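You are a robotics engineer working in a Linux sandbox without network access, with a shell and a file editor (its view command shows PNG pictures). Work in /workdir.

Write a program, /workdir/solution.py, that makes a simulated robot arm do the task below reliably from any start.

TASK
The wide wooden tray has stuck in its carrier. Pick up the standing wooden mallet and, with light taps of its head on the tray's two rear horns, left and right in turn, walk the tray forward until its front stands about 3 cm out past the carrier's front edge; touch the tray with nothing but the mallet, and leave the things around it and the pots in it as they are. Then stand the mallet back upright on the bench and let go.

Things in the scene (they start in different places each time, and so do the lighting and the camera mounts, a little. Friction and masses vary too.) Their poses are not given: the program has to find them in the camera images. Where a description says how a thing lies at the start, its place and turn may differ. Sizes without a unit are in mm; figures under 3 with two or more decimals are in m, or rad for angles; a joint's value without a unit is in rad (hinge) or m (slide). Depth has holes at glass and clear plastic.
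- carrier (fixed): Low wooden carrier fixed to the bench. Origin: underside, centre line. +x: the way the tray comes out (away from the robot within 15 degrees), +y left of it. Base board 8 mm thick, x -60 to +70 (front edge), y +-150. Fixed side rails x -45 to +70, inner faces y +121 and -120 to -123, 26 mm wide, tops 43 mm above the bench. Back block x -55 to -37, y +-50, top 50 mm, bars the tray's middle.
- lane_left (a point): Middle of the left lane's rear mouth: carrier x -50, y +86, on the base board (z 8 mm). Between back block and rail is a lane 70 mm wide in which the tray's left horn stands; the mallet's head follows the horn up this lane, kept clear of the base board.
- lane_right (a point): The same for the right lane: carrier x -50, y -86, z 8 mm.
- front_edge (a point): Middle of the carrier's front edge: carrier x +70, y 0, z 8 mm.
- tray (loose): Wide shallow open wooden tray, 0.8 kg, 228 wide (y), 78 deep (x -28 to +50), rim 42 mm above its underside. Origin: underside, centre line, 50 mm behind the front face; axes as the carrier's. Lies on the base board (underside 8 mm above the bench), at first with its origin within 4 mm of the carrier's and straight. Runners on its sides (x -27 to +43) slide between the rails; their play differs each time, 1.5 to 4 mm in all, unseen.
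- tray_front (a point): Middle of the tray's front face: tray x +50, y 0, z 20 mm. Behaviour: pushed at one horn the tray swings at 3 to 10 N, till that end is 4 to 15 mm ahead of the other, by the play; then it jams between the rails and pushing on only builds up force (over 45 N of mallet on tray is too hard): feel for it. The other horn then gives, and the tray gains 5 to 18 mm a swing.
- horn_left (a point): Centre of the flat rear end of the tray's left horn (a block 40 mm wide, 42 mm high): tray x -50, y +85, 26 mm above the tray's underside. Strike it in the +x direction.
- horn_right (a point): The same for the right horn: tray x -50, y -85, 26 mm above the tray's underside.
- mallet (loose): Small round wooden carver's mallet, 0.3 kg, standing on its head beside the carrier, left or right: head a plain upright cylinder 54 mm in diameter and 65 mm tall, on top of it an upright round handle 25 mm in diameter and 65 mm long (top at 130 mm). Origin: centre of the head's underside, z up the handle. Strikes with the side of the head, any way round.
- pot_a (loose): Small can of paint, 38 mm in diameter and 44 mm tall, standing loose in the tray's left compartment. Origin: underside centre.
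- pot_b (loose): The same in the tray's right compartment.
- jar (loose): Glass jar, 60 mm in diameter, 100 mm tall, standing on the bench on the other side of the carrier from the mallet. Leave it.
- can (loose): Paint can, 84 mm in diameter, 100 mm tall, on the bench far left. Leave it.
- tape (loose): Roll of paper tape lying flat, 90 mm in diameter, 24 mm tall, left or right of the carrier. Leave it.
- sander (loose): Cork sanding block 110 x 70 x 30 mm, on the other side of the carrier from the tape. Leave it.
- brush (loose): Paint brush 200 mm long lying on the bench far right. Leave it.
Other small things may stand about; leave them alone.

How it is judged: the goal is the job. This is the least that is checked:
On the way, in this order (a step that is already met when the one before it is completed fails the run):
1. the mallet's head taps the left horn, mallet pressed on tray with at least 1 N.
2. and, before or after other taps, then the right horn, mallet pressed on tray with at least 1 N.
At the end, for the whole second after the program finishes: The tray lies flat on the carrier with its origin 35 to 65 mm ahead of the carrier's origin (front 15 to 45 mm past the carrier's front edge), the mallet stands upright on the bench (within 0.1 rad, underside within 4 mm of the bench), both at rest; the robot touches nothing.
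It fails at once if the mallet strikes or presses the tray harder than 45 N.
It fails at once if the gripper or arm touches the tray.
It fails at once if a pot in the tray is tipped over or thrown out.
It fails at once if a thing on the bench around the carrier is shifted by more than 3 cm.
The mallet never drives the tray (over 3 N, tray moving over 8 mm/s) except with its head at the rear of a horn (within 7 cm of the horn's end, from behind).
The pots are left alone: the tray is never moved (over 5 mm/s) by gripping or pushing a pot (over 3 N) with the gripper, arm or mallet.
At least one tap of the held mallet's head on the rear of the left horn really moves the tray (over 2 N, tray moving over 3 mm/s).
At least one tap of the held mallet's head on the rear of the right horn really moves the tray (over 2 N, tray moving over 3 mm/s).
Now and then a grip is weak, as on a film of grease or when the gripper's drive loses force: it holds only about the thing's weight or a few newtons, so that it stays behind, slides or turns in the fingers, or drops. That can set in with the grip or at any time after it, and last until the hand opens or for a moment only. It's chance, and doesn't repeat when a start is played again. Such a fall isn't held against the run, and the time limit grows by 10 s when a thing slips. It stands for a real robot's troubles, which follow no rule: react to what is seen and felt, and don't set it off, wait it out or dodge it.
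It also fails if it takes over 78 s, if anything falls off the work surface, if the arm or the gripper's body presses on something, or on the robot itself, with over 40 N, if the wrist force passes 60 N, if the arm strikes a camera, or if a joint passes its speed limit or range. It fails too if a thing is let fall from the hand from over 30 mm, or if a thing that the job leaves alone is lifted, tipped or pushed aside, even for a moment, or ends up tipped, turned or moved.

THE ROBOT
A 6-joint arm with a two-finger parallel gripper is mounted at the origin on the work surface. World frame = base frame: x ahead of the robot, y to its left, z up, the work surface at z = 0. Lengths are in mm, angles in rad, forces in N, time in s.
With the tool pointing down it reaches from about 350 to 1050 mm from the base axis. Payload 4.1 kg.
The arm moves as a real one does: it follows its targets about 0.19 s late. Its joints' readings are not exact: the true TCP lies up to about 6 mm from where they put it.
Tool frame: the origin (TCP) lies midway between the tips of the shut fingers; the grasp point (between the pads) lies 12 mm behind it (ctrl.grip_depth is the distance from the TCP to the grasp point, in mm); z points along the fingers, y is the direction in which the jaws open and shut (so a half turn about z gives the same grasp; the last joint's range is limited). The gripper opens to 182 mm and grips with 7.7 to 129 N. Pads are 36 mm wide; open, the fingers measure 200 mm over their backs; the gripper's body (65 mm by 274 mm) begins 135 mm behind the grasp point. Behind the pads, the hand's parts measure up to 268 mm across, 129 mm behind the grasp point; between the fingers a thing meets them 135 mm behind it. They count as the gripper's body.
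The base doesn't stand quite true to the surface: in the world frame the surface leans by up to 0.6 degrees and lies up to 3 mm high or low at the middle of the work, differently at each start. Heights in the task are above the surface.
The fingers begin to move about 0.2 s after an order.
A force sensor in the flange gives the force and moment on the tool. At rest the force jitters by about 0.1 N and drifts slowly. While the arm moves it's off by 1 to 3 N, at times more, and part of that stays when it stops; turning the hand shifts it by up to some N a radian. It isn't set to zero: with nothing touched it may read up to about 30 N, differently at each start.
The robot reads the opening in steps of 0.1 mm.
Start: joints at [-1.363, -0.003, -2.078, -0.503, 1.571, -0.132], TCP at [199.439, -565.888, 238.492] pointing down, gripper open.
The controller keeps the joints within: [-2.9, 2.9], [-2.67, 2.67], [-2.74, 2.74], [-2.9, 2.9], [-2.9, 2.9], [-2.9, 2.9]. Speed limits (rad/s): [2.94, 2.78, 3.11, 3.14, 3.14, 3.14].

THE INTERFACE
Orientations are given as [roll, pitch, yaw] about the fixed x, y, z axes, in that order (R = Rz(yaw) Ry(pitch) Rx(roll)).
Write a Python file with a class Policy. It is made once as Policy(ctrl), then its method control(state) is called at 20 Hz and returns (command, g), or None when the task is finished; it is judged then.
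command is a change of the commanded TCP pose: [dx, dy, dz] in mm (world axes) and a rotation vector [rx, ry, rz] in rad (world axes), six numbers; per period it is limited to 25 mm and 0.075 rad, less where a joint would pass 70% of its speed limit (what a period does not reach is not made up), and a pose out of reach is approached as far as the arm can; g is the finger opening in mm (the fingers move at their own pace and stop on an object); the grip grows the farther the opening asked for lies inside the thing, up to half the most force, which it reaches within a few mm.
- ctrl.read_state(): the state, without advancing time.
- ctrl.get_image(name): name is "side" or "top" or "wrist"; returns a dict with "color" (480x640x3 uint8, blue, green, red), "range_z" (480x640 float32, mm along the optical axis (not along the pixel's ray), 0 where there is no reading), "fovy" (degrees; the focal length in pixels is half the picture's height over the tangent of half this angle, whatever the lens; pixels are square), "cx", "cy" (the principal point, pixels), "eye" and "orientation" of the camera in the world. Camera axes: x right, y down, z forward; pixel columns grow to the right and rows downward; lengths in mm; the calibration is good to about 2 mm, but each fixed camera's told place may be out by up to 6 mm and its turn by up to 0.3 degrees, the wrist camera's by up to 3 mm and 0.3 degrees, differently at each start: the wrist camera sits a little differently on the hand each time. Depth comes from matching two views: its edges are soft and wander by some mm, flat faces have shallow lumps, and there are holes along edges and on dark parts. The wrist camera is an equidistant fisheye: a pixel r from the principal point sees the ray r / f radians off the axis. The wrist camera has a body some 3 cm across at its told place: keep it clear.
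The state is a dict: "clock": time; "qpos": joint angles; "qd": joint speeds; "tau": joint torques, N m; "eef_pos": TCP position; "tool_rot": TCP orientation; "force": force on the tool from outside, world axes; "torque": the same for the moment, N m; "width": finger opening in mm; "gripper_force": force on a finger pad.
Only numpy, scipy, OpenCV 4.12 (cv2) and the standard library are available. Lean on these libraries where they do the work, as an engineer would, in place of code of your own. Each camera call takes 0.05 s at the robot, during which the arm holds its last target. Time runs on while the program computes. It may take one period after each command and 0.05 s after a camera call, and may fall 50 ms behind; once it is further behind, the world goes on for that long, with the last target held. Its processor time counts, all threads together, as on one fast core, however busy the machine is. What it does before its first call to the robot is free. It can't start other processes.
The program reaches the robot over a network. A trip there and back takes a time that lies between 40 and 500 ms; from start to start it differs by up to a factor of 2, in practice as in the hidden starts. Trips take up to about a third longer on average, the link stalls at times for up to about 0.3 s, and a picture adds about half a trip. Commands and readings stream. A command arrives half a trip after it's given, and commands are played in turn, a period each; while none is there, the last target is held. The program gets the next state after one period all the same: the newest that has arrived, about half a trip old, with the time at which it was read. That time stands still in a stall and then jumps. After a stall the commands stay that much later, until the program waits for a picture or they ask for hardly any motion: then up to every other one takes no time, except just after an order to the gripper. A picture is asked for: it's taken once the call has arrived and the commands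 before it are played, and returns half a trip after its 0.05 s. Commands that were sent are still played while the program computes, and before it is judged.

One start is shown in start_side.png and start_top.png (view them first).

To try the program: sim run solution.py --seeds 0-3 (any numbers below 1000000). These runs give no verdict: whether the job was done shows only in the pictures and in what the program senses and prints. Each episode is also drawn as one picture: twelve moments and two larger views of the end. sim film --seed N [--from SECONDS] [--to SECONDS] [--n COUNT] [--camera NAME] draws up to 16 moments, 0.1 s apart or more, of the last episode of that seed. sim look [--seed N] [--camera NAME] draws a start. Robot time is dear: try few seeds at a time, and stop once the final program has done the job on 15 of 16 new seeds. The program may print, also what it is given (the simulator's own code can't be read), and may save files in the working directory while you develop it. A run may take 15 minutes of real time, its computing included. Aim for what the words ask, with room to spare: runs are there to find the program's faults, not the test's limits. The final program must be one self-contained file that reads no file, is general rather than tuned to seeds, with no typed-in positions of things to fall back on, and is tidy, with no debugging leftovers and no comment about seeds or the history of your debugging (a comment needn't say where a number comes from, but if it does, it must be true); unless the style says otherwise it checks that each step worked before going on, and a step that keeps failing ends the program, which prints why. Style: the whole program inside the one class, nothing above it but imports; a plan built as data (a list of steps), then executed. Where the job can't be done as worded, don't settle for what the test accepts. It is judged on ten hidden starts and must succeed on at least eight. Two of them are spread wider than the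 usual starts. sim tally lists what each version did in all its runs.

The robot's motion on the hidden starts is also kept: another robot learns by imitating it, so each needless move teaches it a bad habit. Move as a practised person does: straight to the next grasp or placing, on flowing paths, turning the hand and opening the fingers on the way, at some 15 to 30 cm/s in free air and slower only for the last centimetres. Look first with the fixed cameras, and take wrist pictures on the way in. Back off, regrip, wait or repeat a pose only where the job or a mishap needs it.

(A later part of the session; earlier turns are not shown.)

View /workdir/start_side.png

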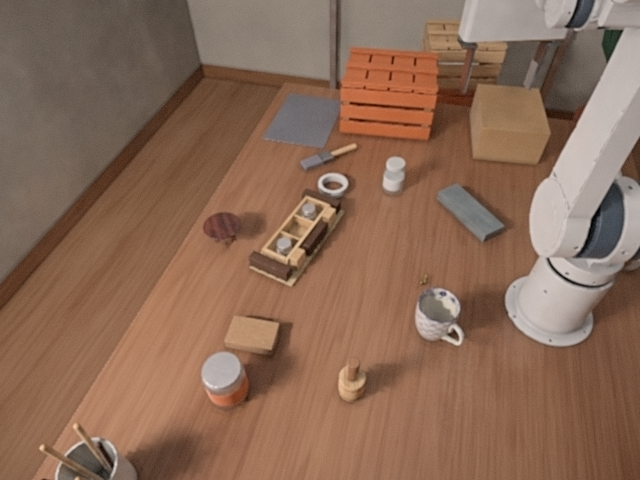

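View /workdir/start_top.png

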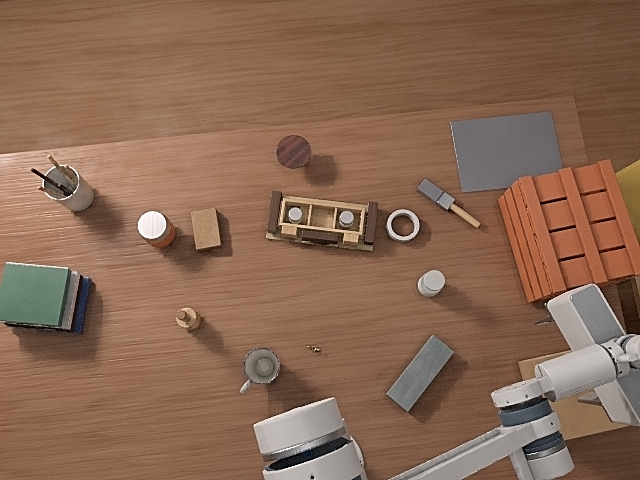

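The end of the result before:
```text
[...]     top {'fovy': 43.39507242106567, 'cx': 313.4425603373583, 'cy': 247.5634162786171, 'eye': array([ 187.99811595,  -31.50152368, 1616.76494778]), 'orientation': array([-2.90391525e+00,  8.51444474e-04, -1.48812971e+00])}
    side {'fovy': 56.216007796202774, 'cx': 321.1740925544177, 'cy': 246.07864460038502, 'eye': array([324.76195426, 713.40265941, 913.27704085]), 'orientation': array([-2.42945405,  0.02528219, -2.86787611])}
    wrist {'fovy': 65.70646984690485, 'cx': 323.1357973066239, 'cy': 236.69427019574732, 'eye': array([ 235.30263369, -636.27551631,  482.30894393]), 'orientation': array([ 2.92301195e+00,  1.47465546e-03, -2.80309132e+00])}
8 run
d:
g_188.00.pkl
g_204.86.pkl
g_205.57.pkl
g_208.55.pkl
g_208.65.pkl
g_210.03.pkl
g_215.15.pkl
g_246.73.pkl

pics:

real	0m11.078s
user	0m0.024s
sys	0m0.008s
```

```bash
cd /workdir; cd d; i=0; for e in 215.15 210.03 204.86 205.57 208.65 208.55 246.73 188.00; do mv g_$e.pkl g$i.pkl; i=$((i+1)); done; cd ..; ls run
cat > v.py <<'E'
import pickle,cv2,numpy as np
from scipy.spatial.transform import Rotation as R
def cloud(im,fish=False):
    f=240/np.tan(np.radians(im['fovy'])/2)
    u,v=np.meshgrid(np.arange(640),np.arange(480))
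    x=(u-im['cx'])/f;y=(v-im['cy'])/f
    if fish:
        r=np.hypot(x,y)+1e-9;k=np.tan(r)/r;x=x*k;y=y*k
    z=im['range_z']
    P=np.dstack([x*z,y*z,z])@R.from_euler('xyz',im['orientation']).as_matrix().T+im['eye']
    P[z==0]=np.nan
    return P
if __name__=='__main__':
    T=[];H=[]
    for i in range(8):
        D=pickle.load(open(f'd/g{i}.pkl','rb'))
        T.append(D['top']['color'])
    cv2.imwrite('pics/tops.png',np.vstack([np.hstack(T[i:i+3]) for i in (1,4)]))
    for i in range(2):
      D=pickle.load(open(f'd/g{i}.pkl','rb'))
      row=[]
      for k in('top','side'):
        z=cloud(D[k])[...,2]
        c=cv2.applyColorMap(np.clip((np.nan_to_num(z)+10)*255/150,0,255).astype('u1'),cv2.COLORMAP_TURBO);c[np.isnan(z)]=0
        row.append(c)
      row.append(D['wrist']['color'])
      H.append(np.hstack(row))
    cv2.imwrite('pics/h.png',np.vstack(H))
E
python3 v.py; python3 -c "import matplotlib"
```

View /workdir/pics/tops.png

View /workdir/pics/h.png

```text
ls: cannot access 'run': No such file or directory
Traceback (most recent call last):
  File "<string>", line 1, in <module>
    import matplotlib
ModuleNotFoundError: No module named 'matplotlib'
```

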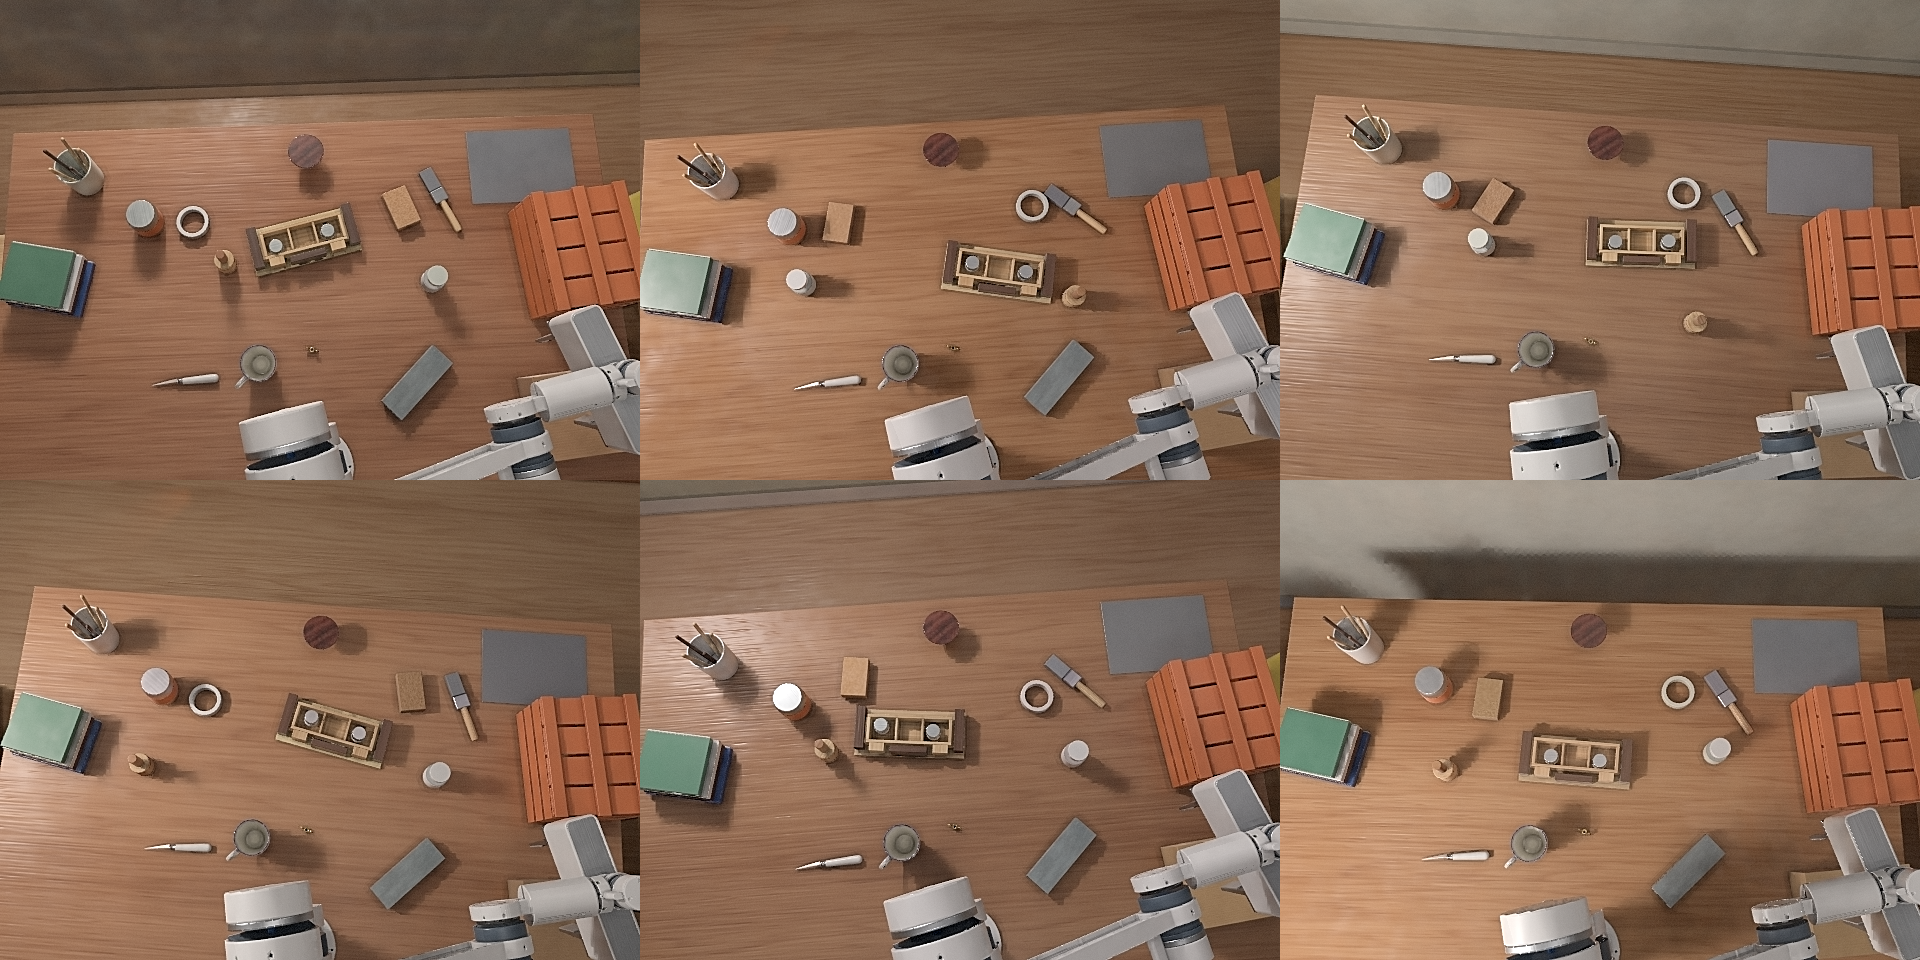

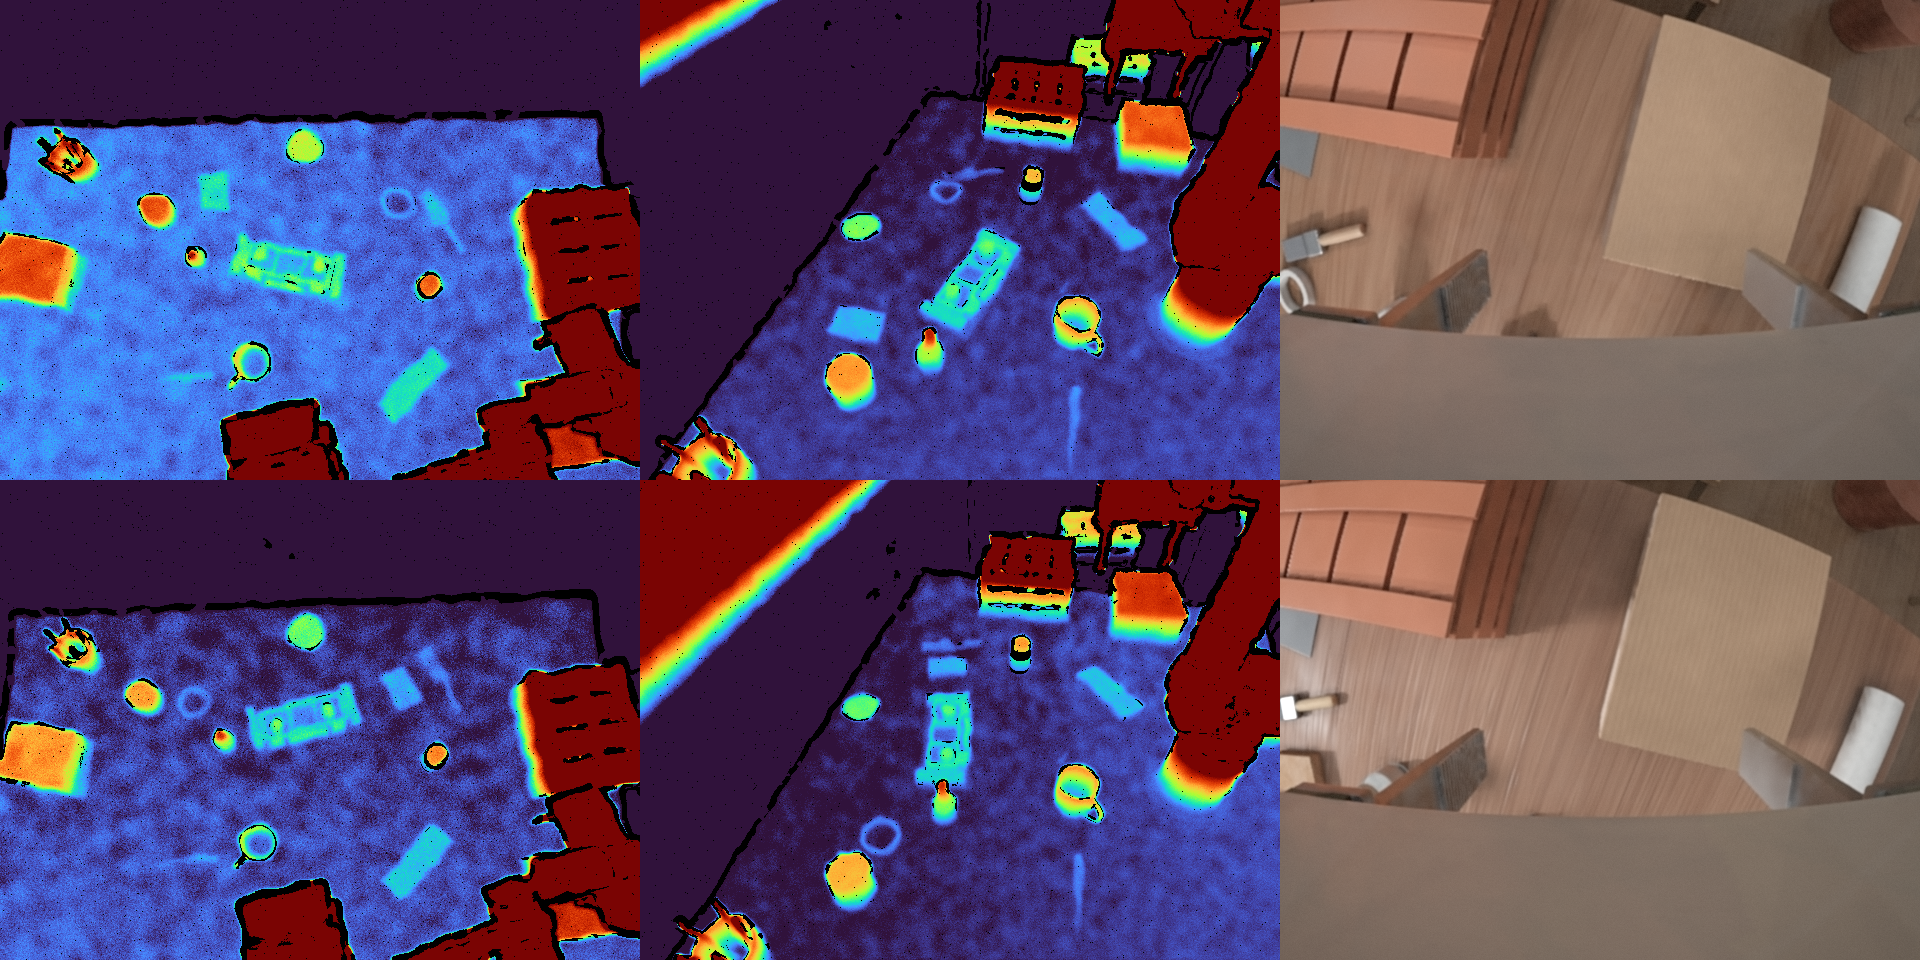

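```bash
cd /workdir; cat > v2.py <<'E'
from v import *
rows=[]
for i in (0,2,3):
    D=pickle.load(open(f'd/g{i}.pkl','rb'))
    row=[]
    for k,(u,v) in zip(('top','side'),{0:((280,265),(320,290)),2:((370,270),(330,220)),3:((360,260),(320,220))}[i]):
        c=D[k]['color'][v-60:v+60,u-100:u+100]
        row.append(cv2.resize(c,None,fx=4,fy=4,interpolation=cv2.INTER_CUBIC))
    rows.append(np.hstack(row))
cv2.imwrite('pics/z.png',np.vstack(rows))
E
python3 v2.py
```

View /workdir/pics/z.png

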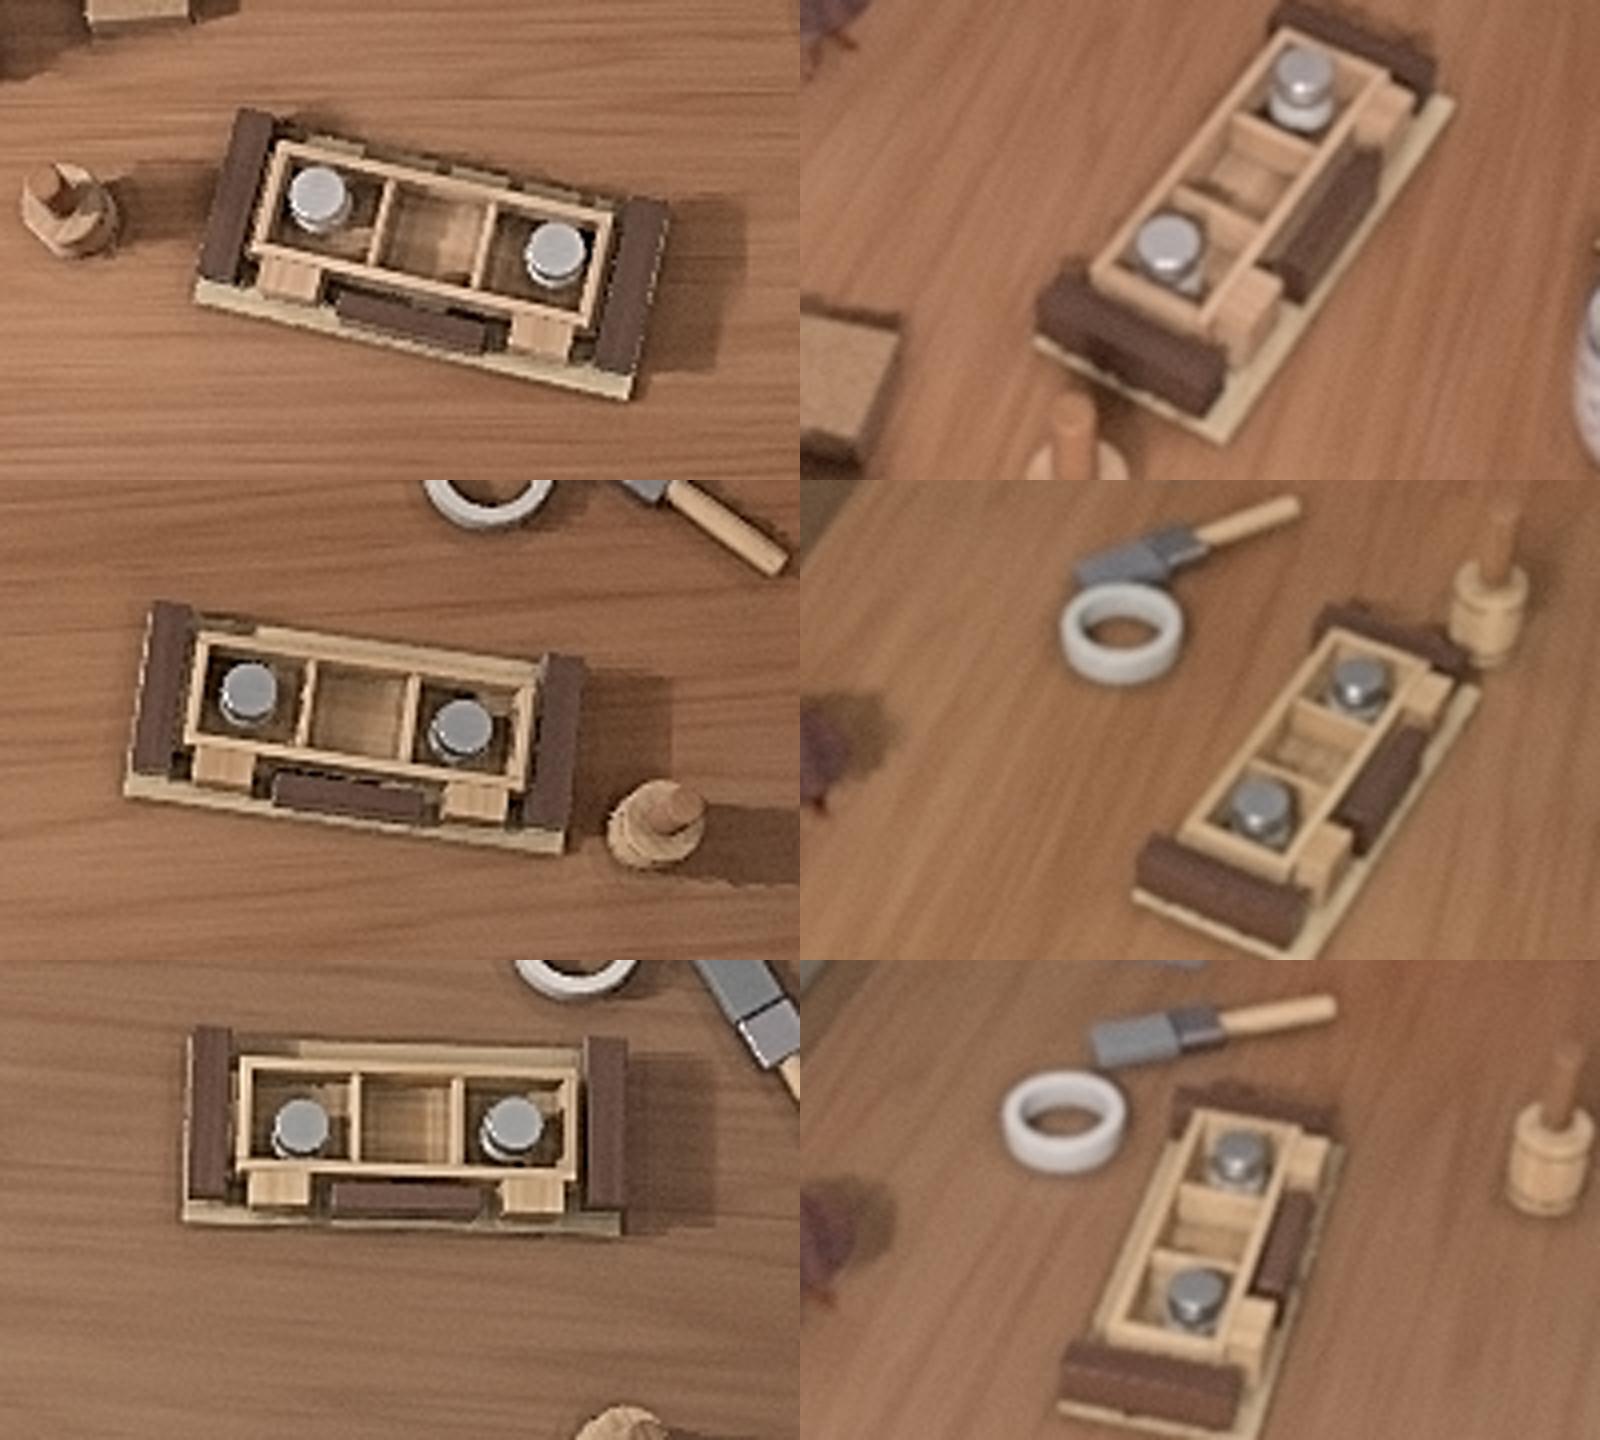

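```bash
cd /workdir; cat > p1.py <<'E'
from v import *
from scipy import ndimage as ni
import time
def plane(P):
    Q=P[::4,::4].reshape(-1,3);Q=Q[np.isfinite(Q[:,2])]
    Q=Q[(Q[:,0]>300)&(Q[:,0]<850)&(abs(Q[:,1])<450)&(abs(Q[:,2])<35)]
    A=np.c_[Q[:,:2],np.ones(len(Q))];c=np.array([0,0,np.median(Q[:,2])])
    for t in(15,8,5,5):
        k=abs(Q[:,2]-A@c)<t;c=np.linalg.lstsq(A[k],Q[k,2],rcond=None)[0]
    return c,np.std((Q[:,2]-A@c)[k])
rows=[]
for i in range(8):
    D=pickle.load(open(f'd/g{i}.pkl','rb'));row=[]
    for k in('top','side'):
        P=cloud(D[k]);c,s=plane(P);print(i,k,c.round(4),(c@[550,0,1]).round(1),s.round(1))
        Q=P.reshape(-1,3);Q=Q[np.isfinite(Q[:,2])];Q[:,2]-=Q[:,:2]@c[:2]+c[2]
        r=((900-Q[:,0])/3).astype(int);q=((700-Q[:,1])/3).astype(int);m=(r>=0)&(r<270)&(q>=0)&(q<466)
        H=np.full((270,466),-99.);np.maximum.at(H,(r[m],q[m]),Q[m,2])
        im=cv2.applyColorMap(np.clip(H*255/200+10,0,255).astype('u1'),cv2.COLORMAP_TURBO);im[H==-99]=0
        row.append(im)
        if k=='top': print(' crate',np.percentile(Q[(Q[:,0]>400)&(Q[:,0]<700)&(Q[:,1]<-520)&(Q[:,1]>-650),2],[50,90]))
    rows.append(np.hstack(row))
cv2.imwrite('pics/h.png',np.hstack([np.vstack(rows[:4]),np.vstack(rows[4:])]))
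w=D['wrist'];st=D['st'];Rt=R.from_euler('xyz',st['tool_rot']).as_matrix()
print(Rt.T@(w['eye']-st['eef_pos']),Rt.T@R.from_euler('xyz',w['orientation']).as_matrix())
E
python3 p1.py
```

View /workdir/pics/h.png

```text
0 top [-3.70000e-03  6.10000e-03  1.21704e+01] 10.1 2.7
 crate [118.76448838 191.06634256]
0 side [-0.0041  0.0082 -2.7138] -5.0 2.2
1 top [-0.0085  0.003   2.7117] -1.9 2.8
 crate [132.89301088 192.02539232]
1 side [-0.0112 -0.0027  0.3558] -5.8 2.2
2 top [0.0032 0.0072 0.9723] 2.7 2.7
 crate [101.53087508 191.31055554]
2 side [ 4.6000e-03  8.5000e-03 -8.1699e+00] -5.6 2.3
3 top [ 1.0800e-02 -2.2000e-03 -7.3201e+00] -1.4 2.7
 crate [ 91.28492727 190.7220475 ]
3 side [ 1.1500e-02 -2.0000e-03 -7.5109e+00] -1.2 2.2
4 top [-0.0083 -0.0013 -0.5685] -5.1 2.7
 crate [116.59973618 192.03573807]
4 side [-1.0600e-02 -2.0000e-04  6.2005e+00] 0.4 2.1
5 top [-1.3000e-03  9.6000e-03 -5.9701e+00] -6.7 2.7
 crate [105.47491667 194.29556643]
5 side [ 3.0000e-03  1.1900e-02 -3.7521e+00] -2.1 2.2
6 top [-8.90000e-03  5.00000e-04  1.09515e+01] 6.0 2.7
 crate [104.13606014 191.48690408]
6 side [-2.3000e-03  2.1000e-03  3.2585e+00] 2.0 2.2
7 top [ 1.0600e-02  8.4000e-03 -1.0515e+01] -4.7 2.7
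 crate [104.06029598 193.14877695]
7 side [ 0.0039  0.0084 -3.7955] -1.7 2.2
[  78.43423823  -10.41311392 -244.654918  ] [[-3.00621880e-04 -9.76512912e-01 -2.15458678e-01]
 [ 9.99999136e-01 -1.78398301e-05 -1.31440886e-03]
 [ 1.27969348e-03 -2.15458887e-01  9.76512074e-01]]
```

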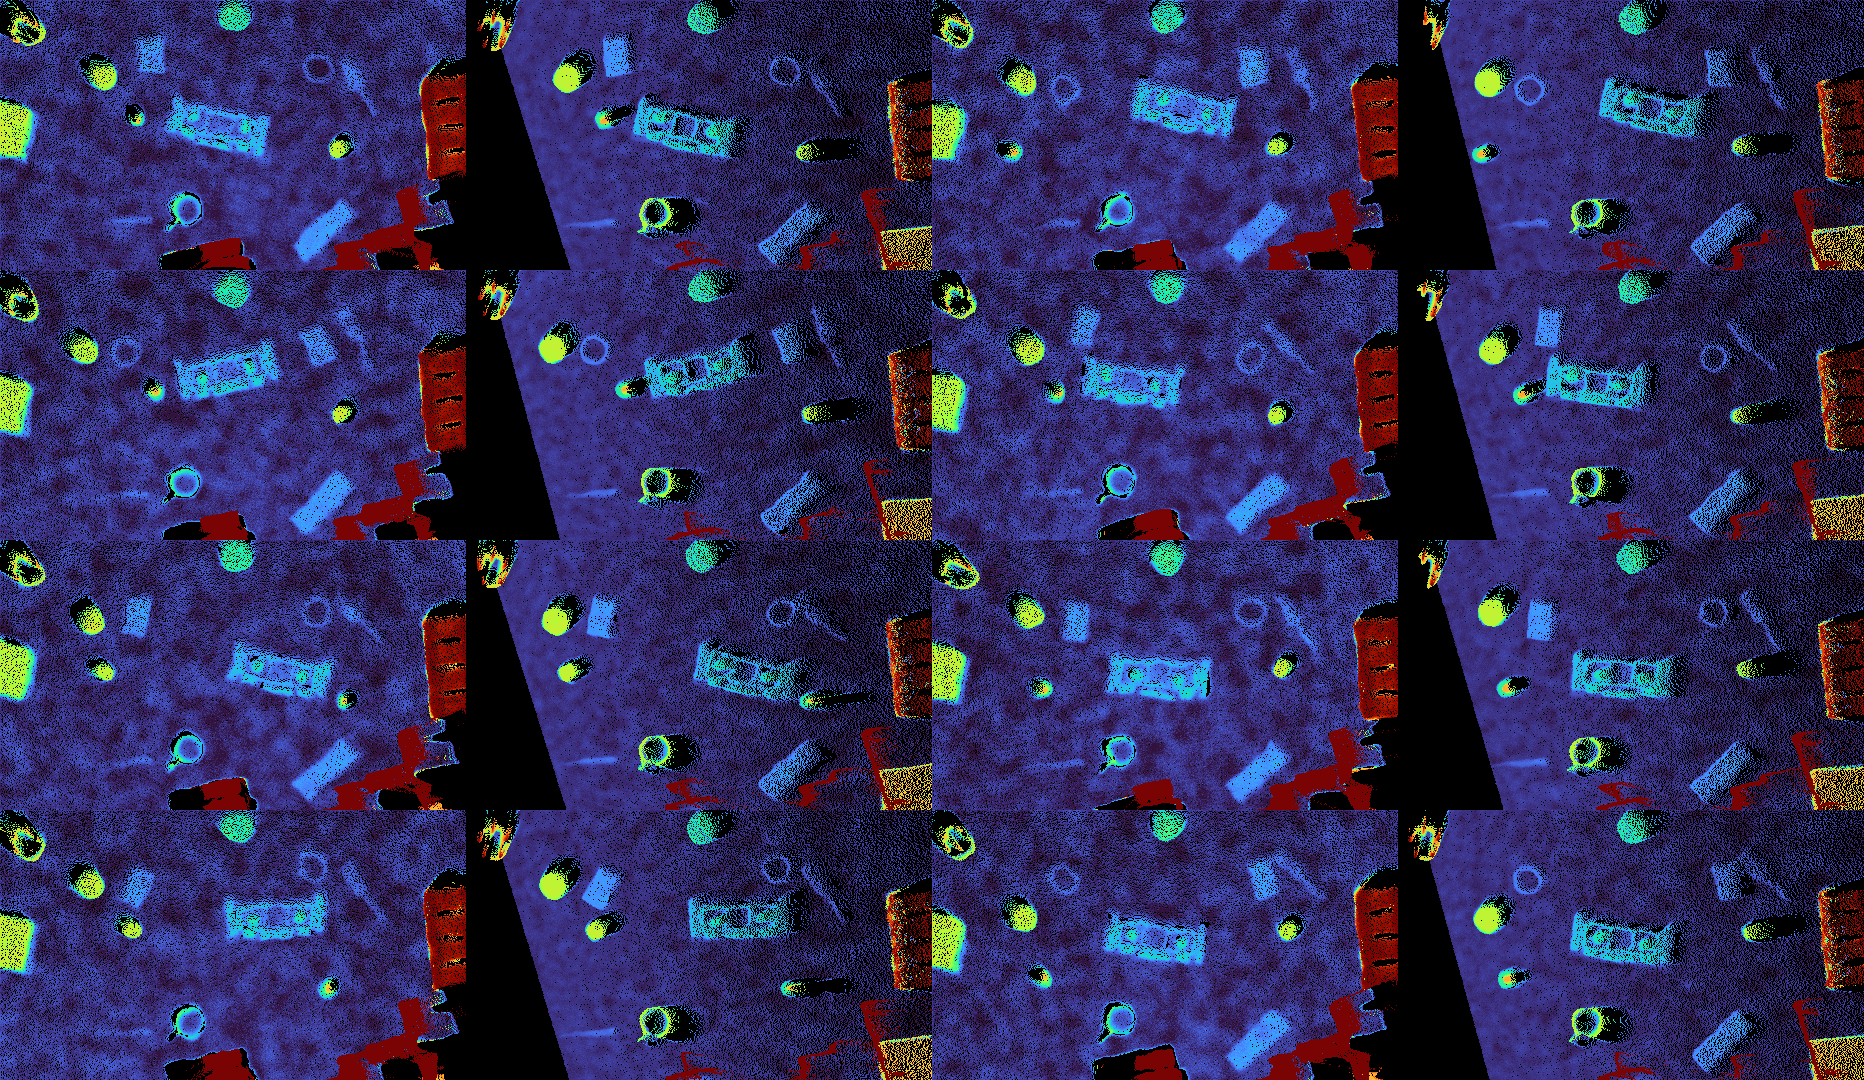

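```bash
cd /workdir; cat > base.py <<'E'
import cv2
import numpy as np
from scipy import ndimage
from scipy.optimize import least_squares
from scipy.spatial.transform import Rotation


class Base:
    DT = 0.05
    CELL = 4.0
    MAP_LOW = np.array([250.0, -560.0])
    MAP_SHAPE = (150, 280)
    CARRIER = np.array([[-60, 70, -150, 150, 8], [-45, 70, 121, 147, 43],
                        [-45, 70, -147.5, -121.5, 43], [-55, -37, -50, 50, 50]], float)
    TRAY = np.array([[-28, -22, -114, 114, 50], [44, 50, -114, 114, 50], [-28, 50, 108, 114, 50],
                     [-28, 50, -114, -108, 50], [-50, -28, 65, 105, 55], [-50, -28, -105, -65, 55]], float)

    def cloud(self, image, fisheye):
        focal = 240 / np.tan(np.radians(image["fovy"]) / 2)
        v, u = np.nonzero(image["range_z"] > 0)
        ray = np.c_[u - image["cx"], v - image["cy"]] / focal
        if fisheye:
            r = np.linalg.norm(ray, axis=1, keepdims=True) + 1e-9
            ray *= np.tan(r) / r
        local = np.c_[ray, np.ones(len(u))] * image["range_z"][v, u, None]
        rot = Rotation.from_euler("xyz", image["orientation"]).as_matrix()
        return local @ rot.T + image["eye"], image["color"][v, u]

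    def fit_bench(self, points):
        p = points[::11]
        p = p[(np.abs(p[:, 2]) < 35) & (p[:, 0] > 250) & (p[:, 0] < 850) & (np.abs(p[:, 1]) < 500)]
        design = np.c_[p[:, :2], np.ones(len(p))]
        plane = np.array([0, 0, np.median(p[:, 2])])
        for band in (12, 7, 5, 4):
            near = np.abs(p[:, 2] - design @ plane) < band
            plane = np.linalg.lstsq(design[near], p[near, 2], rcond=None)[0]
        return plane

    def view(self, image, fish=False):
        p, c = self.cloud(image, fish)
        plane = self.fit_bench(p)
        p[:, 2] -= p[:, :2] @ plane[:2] + plane[2]
        return p, c, plane

    def height_map(self, p):
        cell = np.floor((p[:, :2] - self.MAP_LOW) / self.CELL).astype(int)
        keep = np.all((cell >= 0) & (cell < self.MAP_SHAPE), axis=1) & (p[:, 2] < 210)
        h = np.full(self.MAP_SHAPE, -99, np.float32)
        np.maximum.at(h, tuple(cell[keep].T), p[keep, 2].astype(np.float32))
        nearest = ndimage.distance_transform_edt(h == -99, return_distances=False, return_indices=True)
        return h[tuple(nearest)]

    def to_frame(self, xy, pose):
        c, s = np.cos(pose[2]), np.sin(pose[2])
        return (xy - pose[:2]) @ np.array([[c, -s], [s, c]])

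    def from_frame(self, xy, pose):
        c, s = np.cos(pose[2]), np.sin(pose[2])
        return np.asarray(xy) @ np.array([[c, s], [-s, c]]) + pose[:2]

    def find_carrier(self, heights):
        grid = np.stack(np.mgrid[-32:33, -46:47], -1) * self.CELL
        best = (-1, None)
        clipped = np.clip(heights, 0, 55)
        for turn in np.radians(np.arange(-30, 31, 2)):
            x, y = np.moveaxis(self.to_frame(grid, np.array([0, 0, turn])), -1, 0)
            model = np.zeros(x.shape, np.float32)
            for x0, x1, y0, y1, top in np.r_[self.CARRIER, self.TRAY, [[-28, 50, -114, 114, 35]]]:
                model = np.maximum(model, np.float32(top) * ((x > x0) & (x < x1) & (y > y0) & (y < y1)))
            score = cv2.matchTemplate(clipped, cv2.GaussianBlur(model, (0, 0), 1), cv2.TM_CCOEFF_NORMED)
            _, peak, _, (col, row) = cv2.minMaxLoc(score)
            if peak > best[0]:
                best = (peak, np.r_[self.MAP_LOW + (np.array([row, col]) + [32.5, 46.5]) * self.CELL, turn])
        return best

    def mallet_gap(self, p, foot):
        r = np.hypot(*(p[:, :2] - foot[:2]).T); z = p[:, 2] - foot[2]
        def cyl(radius, top):
            a, b = r - radius, z - top
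            return np.hypot(np.maximum(a, 0), np.maximum(b, 0)) + np.minimum(np.maximum(a, b), 0)
        return np.minimum(cyl(27, 65), cyl(12.5, 130))

    def mallet_candidates(self, views, heights):
        labels, n = ndimage.label(heights > 62)
        out = []
        for k in range(1, n + 1):
            cells = np.argwhere(labels == k)
            area = len(cells) * self.CELL ** 2
            if not 300 < area < 7000: continue
            xy = self.MAP_LOW + (cells.mean(0) + 0.5) * self.CELL
            row = []
            for p, c, _ in views:
                m = (np.hypot(*(p[:, :2] - xy).T) < 50) & (p[:, 2] > 56) & (p[:,2] < 200)
                if m.sum() < 20: continue
                q = p[m]
                f = least_squares(lambda a: self.mallet_gap(q, np.r_[a, 0]), xy, loss="soft_l1", f_scale=3)
                col = c[m].astype(float)
                row.append((f.x.round(1), np.abs(f.fun).mean().round(1), np.percentile(q[:, 2], 98).round(), np.median(1 - col[:, 0] / (col[:, 2] + 1)).round(2), np.mean(q[:,2]>88).round(2)))
            out.append((xy, area, row))
        return out
E
cat > p2.py <<'E'
from base import *
import pickle,time
b=Base()
for i in range(8):
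    D=pickle.load(open(f'd/g{i}.pkl','rb'));t=time.time()
    V=[b.view(D[k]) for k in('top','side')]
    H=[b.height_map(v[0]) for v in V]
    print(i,b.find_carrier(H[0]),b.find_carrier(H[1]),time.time()-t)
    for xy,a,row in b.mallet_candidates(V,H[0]): print('   ',xy.round(),a,*[' '.join(map(str,r))+' |' for r in row])
E
python3 p2.py
```

```text
0 (0.8745173215866089, array([ 5.12000000e+02,  4.60000000e+01, -2.44346095e-01])) (0.8803868889808655, array([ 5.08000000e+02,  4.60000000e+01, -2.44346095e-01])) 0.3832683563232422
    [286. 169.] 896.0 [280.1 161.4] 5.5 77.0 0.15 0.0 | [271.2 161.8] 7.8 102.0 0.11 0.41 |
    [ 456. -318.] 2992.0 [ 451.7 -314.7] 6.6 107.0 0.07 0.83 | [ 443.2 -313.5] 7.4 101.0 0.08 0.85 |
    [543. 291.] 1248.0 [542.  291.7] 2.8 125.0 0.4 0.34 | [540.9 282.7] 2.0 132.0 0.44 0.35 |
    [675. 393.] 6080.0 [665.7 385.2] 13.0 107.0 0.06 0.67 | [660.4 402.8] 14.7 103.0 0.07 0.77 |
    [833.   2.] 1808.0 [844.1  -1.8] 5.4 72.0 0.44 0.0 | [838.   -2.5] 5.7 68.0 0.38 0.0 |
1 (0.8985130190849304, array([5.8800000e+02, 1.8000000e+01, 2.0943951e-01])) (0.8548279404640198, array([5.9200000e+02, 2.0000000e+00, 2.0943951e-01])) 0.30843448638916016
    [280. 176.] 800.0 [269.5 160. ] 4.9 72.0 0.17 0.0 | [269.2 160.7] 7.4 101.0 0.17 0.39 |
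    [ 473. -329.] 2832.0 [ 466.8 -321.7] 6.5 111.0 0.08 0.9 | [ 469.  -333.3] 7.0 104.0 0.1 0.86 |
    [538. 237.] 1712.0 [537.4 235.3] 2.9 126.0 0.44 0.42 | [541.4 219.3] 1.7 130.0 0.46 0.34 |
    [ 611. -558.] 336.0 [ 605.5 -569.7] 38.7 198.0 0.64 0.87 | [ 612.8 -581.2] 28.0 196.0 0.7 0.86 |
    [664. 452.] 6400.0 [654.5 442.9] 13.5 104.0 0.05 0.65 | [657.2 446.2] 13.6 104.0 0.04 0.76 |
2 (0.8650346994400024, array([ 4.9600000e+02, -1.3800000e+02, -2.0943951e-01])) (0.8569666147232056, array([ 4.96000000e+02, -1.34000000e+02, -2.44346095e-01])) 0.31381940841674805
    [268. 172.] 384.0 [259.2 161.5] 6.2 77.0 0.16 0.0 | [268.9 166.7] 9.5 101.0 0.1 0.39 |
    [ 418. -335.] 1248.0 [ 419.1 -337.6] 3.0 123.0 0.44 0.31 | [ 416.1 -337.5] 3.6 125.0 0.47 0.3 |
    [507. 392.] 2928.0 [502.8 385.6] 6.4 105.0 0.06 0.76 | [500.9 396.7] 7.2 104.0 0.05 0.91 |
    [662. 428.] 5936.0 [650.9 419. ] 12.5 109.0 0.03 0.69 | [650.5 436.4] 14.5 104.0 0.03 0.76 |
    [830.  -9.] 2896.0 [841.5 -10. ] 6.0 71.0 0.44 0.0 | [841.4  -4.1] 5.6 66.0 0.4 0.0 |
3 (0.8781415224075317, array([ 5.72000000e+02, -1.26000000e+02,  6.98131701e-02])) (0.8852634429931641, array([ 5.6800000e+02, -1.2200000e+02,  3.4906585e-02])) 0.20870518684387207
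    [281. 162.] 1056.0 [273.7 154.7] 5.6 81.0 0.16 0.0 | [269.6 164.5] 8.9 101.0 0.08 0.39 |
    [ 366. -287.] 1568.0 [ 365.3 -289. ] 3.0 127.0 0.38 0.33 | [ 364.9 -280.1] 3.8 125.0 0.46 0.42 |
    [545. 309.] 3200.0 [539.  303.8] 7.3 108.0 0.07 0.83 | [536.3 314. ] 7.8 104.0 0.06 0.92 |
    [680. 434.] 6576.0 [669.8 424.1] 13.9 106.0 0.04 0.67 | [667.1 444.2] 14.2 103.0 0.03 0.73 |
    [830. -10.] 2512.0 [841.1 -11.1] 6.5 72.0 0.44 0.0 | [838.   -1.8] 5.7 66.0 0.4 0.0 |
4 (0.8623788952827454, array([ 5.6800000e+02, -5.4000000e+01, -2.0943951e-01])) (0.8723249435424805, array([ 5.6800000e+02, -5.8000000e+01, -2.0943951e-01])) 0.19668078422546387
    [291. 161.] 1008.0 [284.4 155.3] 6.4 75.0 0.17 0.0 | [270.7 163.5] 7.4 97.0 0.12 0.29 |
    [445. 460.] 1968.0 [445.2 457.2] 2.7 128.0 0.4 0.38 | [438.  447.2] 1.9 129.0 0.38 0.34 |
    [ 465. -341.] 3104.0 [ 458.7 -334.3] 6.7 104.0 0.07 0.81 | [ 462.5 -329.2] 8.5 100.0 0.09 0.77 |
    [662. 433.] 6496.0 [652.  423.2] 13.4 108.0 0.07 0.66 | [647.8 435. ] 14.0 103.0 0.07 0.78 |
    [817.   7.] 1040.0 [831.4   1. ] 4.4 72.0 0.45 0.0 | [8.324e+02 5.000e-01] 4.4 67.0 0.44 0.0 |
5 (0.8697504997253418, array([ 5.5200000e+02,  1.0200000e+02, -1.3962634e-01])) (0.8536947965621948, array([ 5.5200000e+02,  1.0200000e+02, -1.3962634e-01])) 0.24749207496643066
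    [286. 162.] 1104.0 [274.  149.2] 5.5 74.0 0.14 0.0 | [272.2 164.7] 8.8 100.0 0.1 0.37 |
    [ 468. -339.] 2944.0 [ 462.  -332.8] 6.5 109.0 0.05 0.86 | [ 463.6 -324.5] 8.6 104.0 0.06 0.73 |
    [532. 325.] 1536.0 [533.8 322.1] 2.5 124.0 0.39 0.32 | [526.8 325.1] 2.2 131.0 0.39 0.35 |
    [827. -11.] 1712.0 [838.5  -6.5] 5.0 69.0 0.41 0.0 | [836.4  -2. ] 5.4 68.0 0.45 0.0 |
6 (0.8815920948982239, array([ 4.84000000e+02,  1.80000000e+01, -1.04719755e-01])) (0.885322093963623, array([ 4.88000000e+02,  2.60000000e+01, -6.98131701e-02])) 0.2619602680206299
    [270. 173.] 592.0 [263.4 156.5] 7.9 83.0 0.17 0.01 | [267.6 170.3] 9.2 102.0 0.15 0.44 |
    [300. 151.] 400.0 [285.1 151.8] 5.1 76.0 0.18 0.0 | [284.1 159.8] 11.8 102.0 0.15 0.39 |
    [453. 367.] 1824.0 [452.9 365.9] 3.1 126.0 0.4 0.36 | [454.6 371.6] 1.5 130.0 0.42 0.36 |
    [ 519. -354.] 2912.0 [ 514.3 -348.3] 6.8 109.0 0.08 0.82 | [ 511.6 -340. ] 8.8 100.0 0.11 0.85 |
    [681. 413.] 6448.0 [671.7 403.4] 13.9 107.0 0.07 0.68 | [676.6 424.7] 14.1 103.0 0.05 0.74 |
    [826.  -5.] 2896.0 [837.1  -6.2] 6.1 74.0 0.38 0.0 | [ 8.371e+02 -7.000e-01] 5.3 68.0 0.5 0.0 |
7 (0.8819679021835327, array([ 5.0800000e+02,  3.0000000e+01, -1.3962634e-01])) (0.8959493041038513, array([ 5.0400000e+02,  3.0000000e+01, -1.3962634e-01])) 0.285290002822876
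    [288. 164.] 1184.0 [277.6 157. ] 6.6 80.0 0.14 0.0 | [274. 163.] 8.0 100.0 0.09 0.39 |
    [396. 364.] 1872.0 [397.8 365.8] 3.5 124.0 0.41 0.32 | [391.9 369.9] 1.7 131.0 0.39 0.35 |
    [ 543. -371.] 3104.0 [ 536.7 -366.9] 6.9 105.0 0.05 0.85 | [ 532.7 -361.4] 8.6 101.0 0.07 0.78 |
    [581. 430.] 6592.0 [571.9 420.6] 13.5 108.0 0.02 0.7 | [568.  437.2] 14.1 103.0 0.01 0.73 |
    [832.  -8.] 2624.0 [843.5  -7.9] 5.4 75.0 0.35 0.0 | [ 8.382e+02 -7.000e-01] 5.9 66.0 0.47 0.0 |
```

```bash
cd /workdir; cat > mk.py <<'E'
src=open('base.py').read()
open('dev1.py','w').write('import pickle\n'+src+'''
class Policy(Base):
    def __init__(s,ctrl):
        s.c=ctrl; s.st=ctrl.read_state(); s.log=[]; s.pics=[]
        s.cmd=np.array(s.st['eef_pos'],float); s.rot=Rotation.from_euler('xyz',s.st['tool_rot']); s.yaw=s.st['tool_rot'][2]; s.g=182.
        s.ims=[ctrl.get_image(k) for k in('top','side')]
        V=[s.view(i) for i in s.ims];H=[s.height_map(v[0]) for v in V]
        s.car=(s.find_carrier(H[0])[1]+s.find_carrier(H[1])[1])/2
        c=[r for _,_,r in s.mallet_candidates(V,H[0]) if len(r)==2]
        r=min(c,key=lambda r:sum(a[1]+abs(a[2]-128)/5 for a in r)); s.m=(r[0][0]+r[1][0])/2
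        s.plane=(V[0][2]+V[1][2])/2
        print(s.car,s.m,s.plane); s.tag=''
        s.gen=s.run()
    def control(s,st):
        s.st=st; s.log.append((s.tag,s.cmd.copy(),st))
        r=next(s.gen,None)
        if r is None: pickle.dump(dict(log=s.log,pics=s.pics,car=s.car,m=s.m,plane=s.plane,ims=s.ims),open('d/e_%d.pkl'%s.car[0],'wb'))
        return r
    def to(s,p,yaw=None):
        if yaw is not None: s.yaw=yaw
        r=Rotation.from_euler('xyz',[np.pi,0,s.yaw]); d=np.r_[p-s.cmd,(r*s.rot.inv()).as_rotvec()]
        s.cmd=np.array(p,float); s.rot=r
        return d,s.g
    def line(s,p,v=200,yaw=None,via=None):
        a=s.cmd.copy();y0=s.yaw;y1=y0 if yaw is None else yaw
        via=(a+p)/2 if via is None else via
        n=int(np.linalg.norm(p-a)/v*20*1.5)+4
        for i in range(1,n+1):
            u=i/n;u=u*u*(3-2*u)
            yield s.to(a*(1-u)**2+2*u*(1-u)*via+u*u*p,y0+(y1-y0)*u)
    def wait(s,n):
        for i in range(n): yield s.to(s.cmd)
    def pic(s):
        s.pics.append((s.c.get_image('wrist'),s.cmd.copy(),s.yaw,s.st))
    def W(s,xy,h): return np.r_[xy,h+s.plane@np.r_[xy,1]]
    def C(s,x,y,h): return s.W(s.from_frame([x,y],s.car),h)
    def run(s):
        s.g=80;s.tag='go'
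        p=s.W(s.m,165)
        yield from s.line(p,280,s.car[2]-np.pi/2,np.array([600,(p[1]-566)/2,260]))
        s.pic(); yield from s.wait(8); s.pic()
        P,_=s.cloud(s.pics[-1][0],True); s.plane=s.fit_bench(P); print(s.plane)
        P[:,2]-=P[:,:2]@s.plane[:2]+s.plane[2]
        q=P[(np.hypot(*(P[:,:2]-s.m).T)<45)&(P[:,2]>56)&(P[:,2]<140)][::3]
        f=least_squares(lambda a:s.mallet_gap(q,np.r_[a,0]),s.m,loss='soft_l1',f_scale=2);print(f.x,abs(f.fun).mean());s.m=f.x
        s.tag='down'
        yield from s.line(s.W(s.m,74),120); yield from s.wait(6); s.pic()
        s.g=10;s.tag='close'
        yield from s.wait(24); s.pic();s.tag='lift'
        yield from s.line(s.W(s.m,74+16),80); yield from s.wait(10); s.pic()
        l=s.to_frame(s.m,s.car);s.tag='carry'
        yield from s.line(s.C(-110,l[1],90)); yield from s.line(s.C(-105,86,90)); s.pic(); yield from s.wait(10);s.pic()
        for k,y in enumerate((86,-86,86)):
            s.tag='cross'
            yield from s.line(s.C(-100,y,90)); s.tag='push%d'%k
            x=-100; 
            yield from s.wait(5); f0=s.st['force'].copy(); ax=np.r_[np.cos(s.car[2]),np.sin(s.car[2]),0]
            while x<-45 and np.linalg.norm(s.st['force']-f0)<18:
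                x+=0.5; yield s.to(s.C(x,y,90))
            s.tag='hold%d'%k
            yield from s.wait(8); s.pic();s.tag='back%d'%k
            yield from s.line(s.C(-105,y,90),100); s.pic()
''')
E
python3 mk.py; sim run dev1.py --seeds 2-3; ls d pics . 
```

```text
seed 2: ran (34.17 s, 0.26 s of it while the program computed)
  peaks (forces smoothed over 0.04 s; joint_speed as a share of its limit): {'wrist_N': 37.91, 'joint_speed': 0.31}
  printed:
    [ 4.96000000e+02 -1.36000000e+02 -2.26892803e-01] [ 417.6  -337.55] [ 0.00382701  0.00815814 -3.56684617]
    [-0.0046875   0.00894024 -0.95992355]
    [ 408.35531465 -333.01536678] 0.8717936555712826
seed 3: ran (36.69 s, 0.24 s of it while the program computed)
  peaks (forces smoothed over 0.04 s; joint_speed as a share of its limit): {'wrist_N': 34.3, 'joint_speed': 0.25}
  printed:
    [ 5.70000000e+02 -1.24000000e+02  5.23598776e-02] [ 365.1  -284.55] [ 9.68158868e-03 -1.34451668e-03 -6.68879462e+00]
    [ 0.00759803  0.00677106 -5.3293781 ]
    [ 363.14481088 -276.61868095] 0.8733281021813021
seed 2 drawn, picture: /workdir/pics/film_10_2.png
seed 3 drawn, picture: /workdir/pics/film_10_3.png
2 run
.:
base.py
d
dev1.py
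grab.py
mk.py
p1.py
p2.py
pics
start_side.png
start_top.png
v.py
v2.py

d:
e_496.pkl
e_570.pkl
g0.pkl
g1.pkl
g2.pkl
g3.pkl
g4.pkl
g5.pkl
g6.pkl
g7.pkl

pics:
film_10_2.png
film_10_3.png
h.png
tops.png
z.png
```

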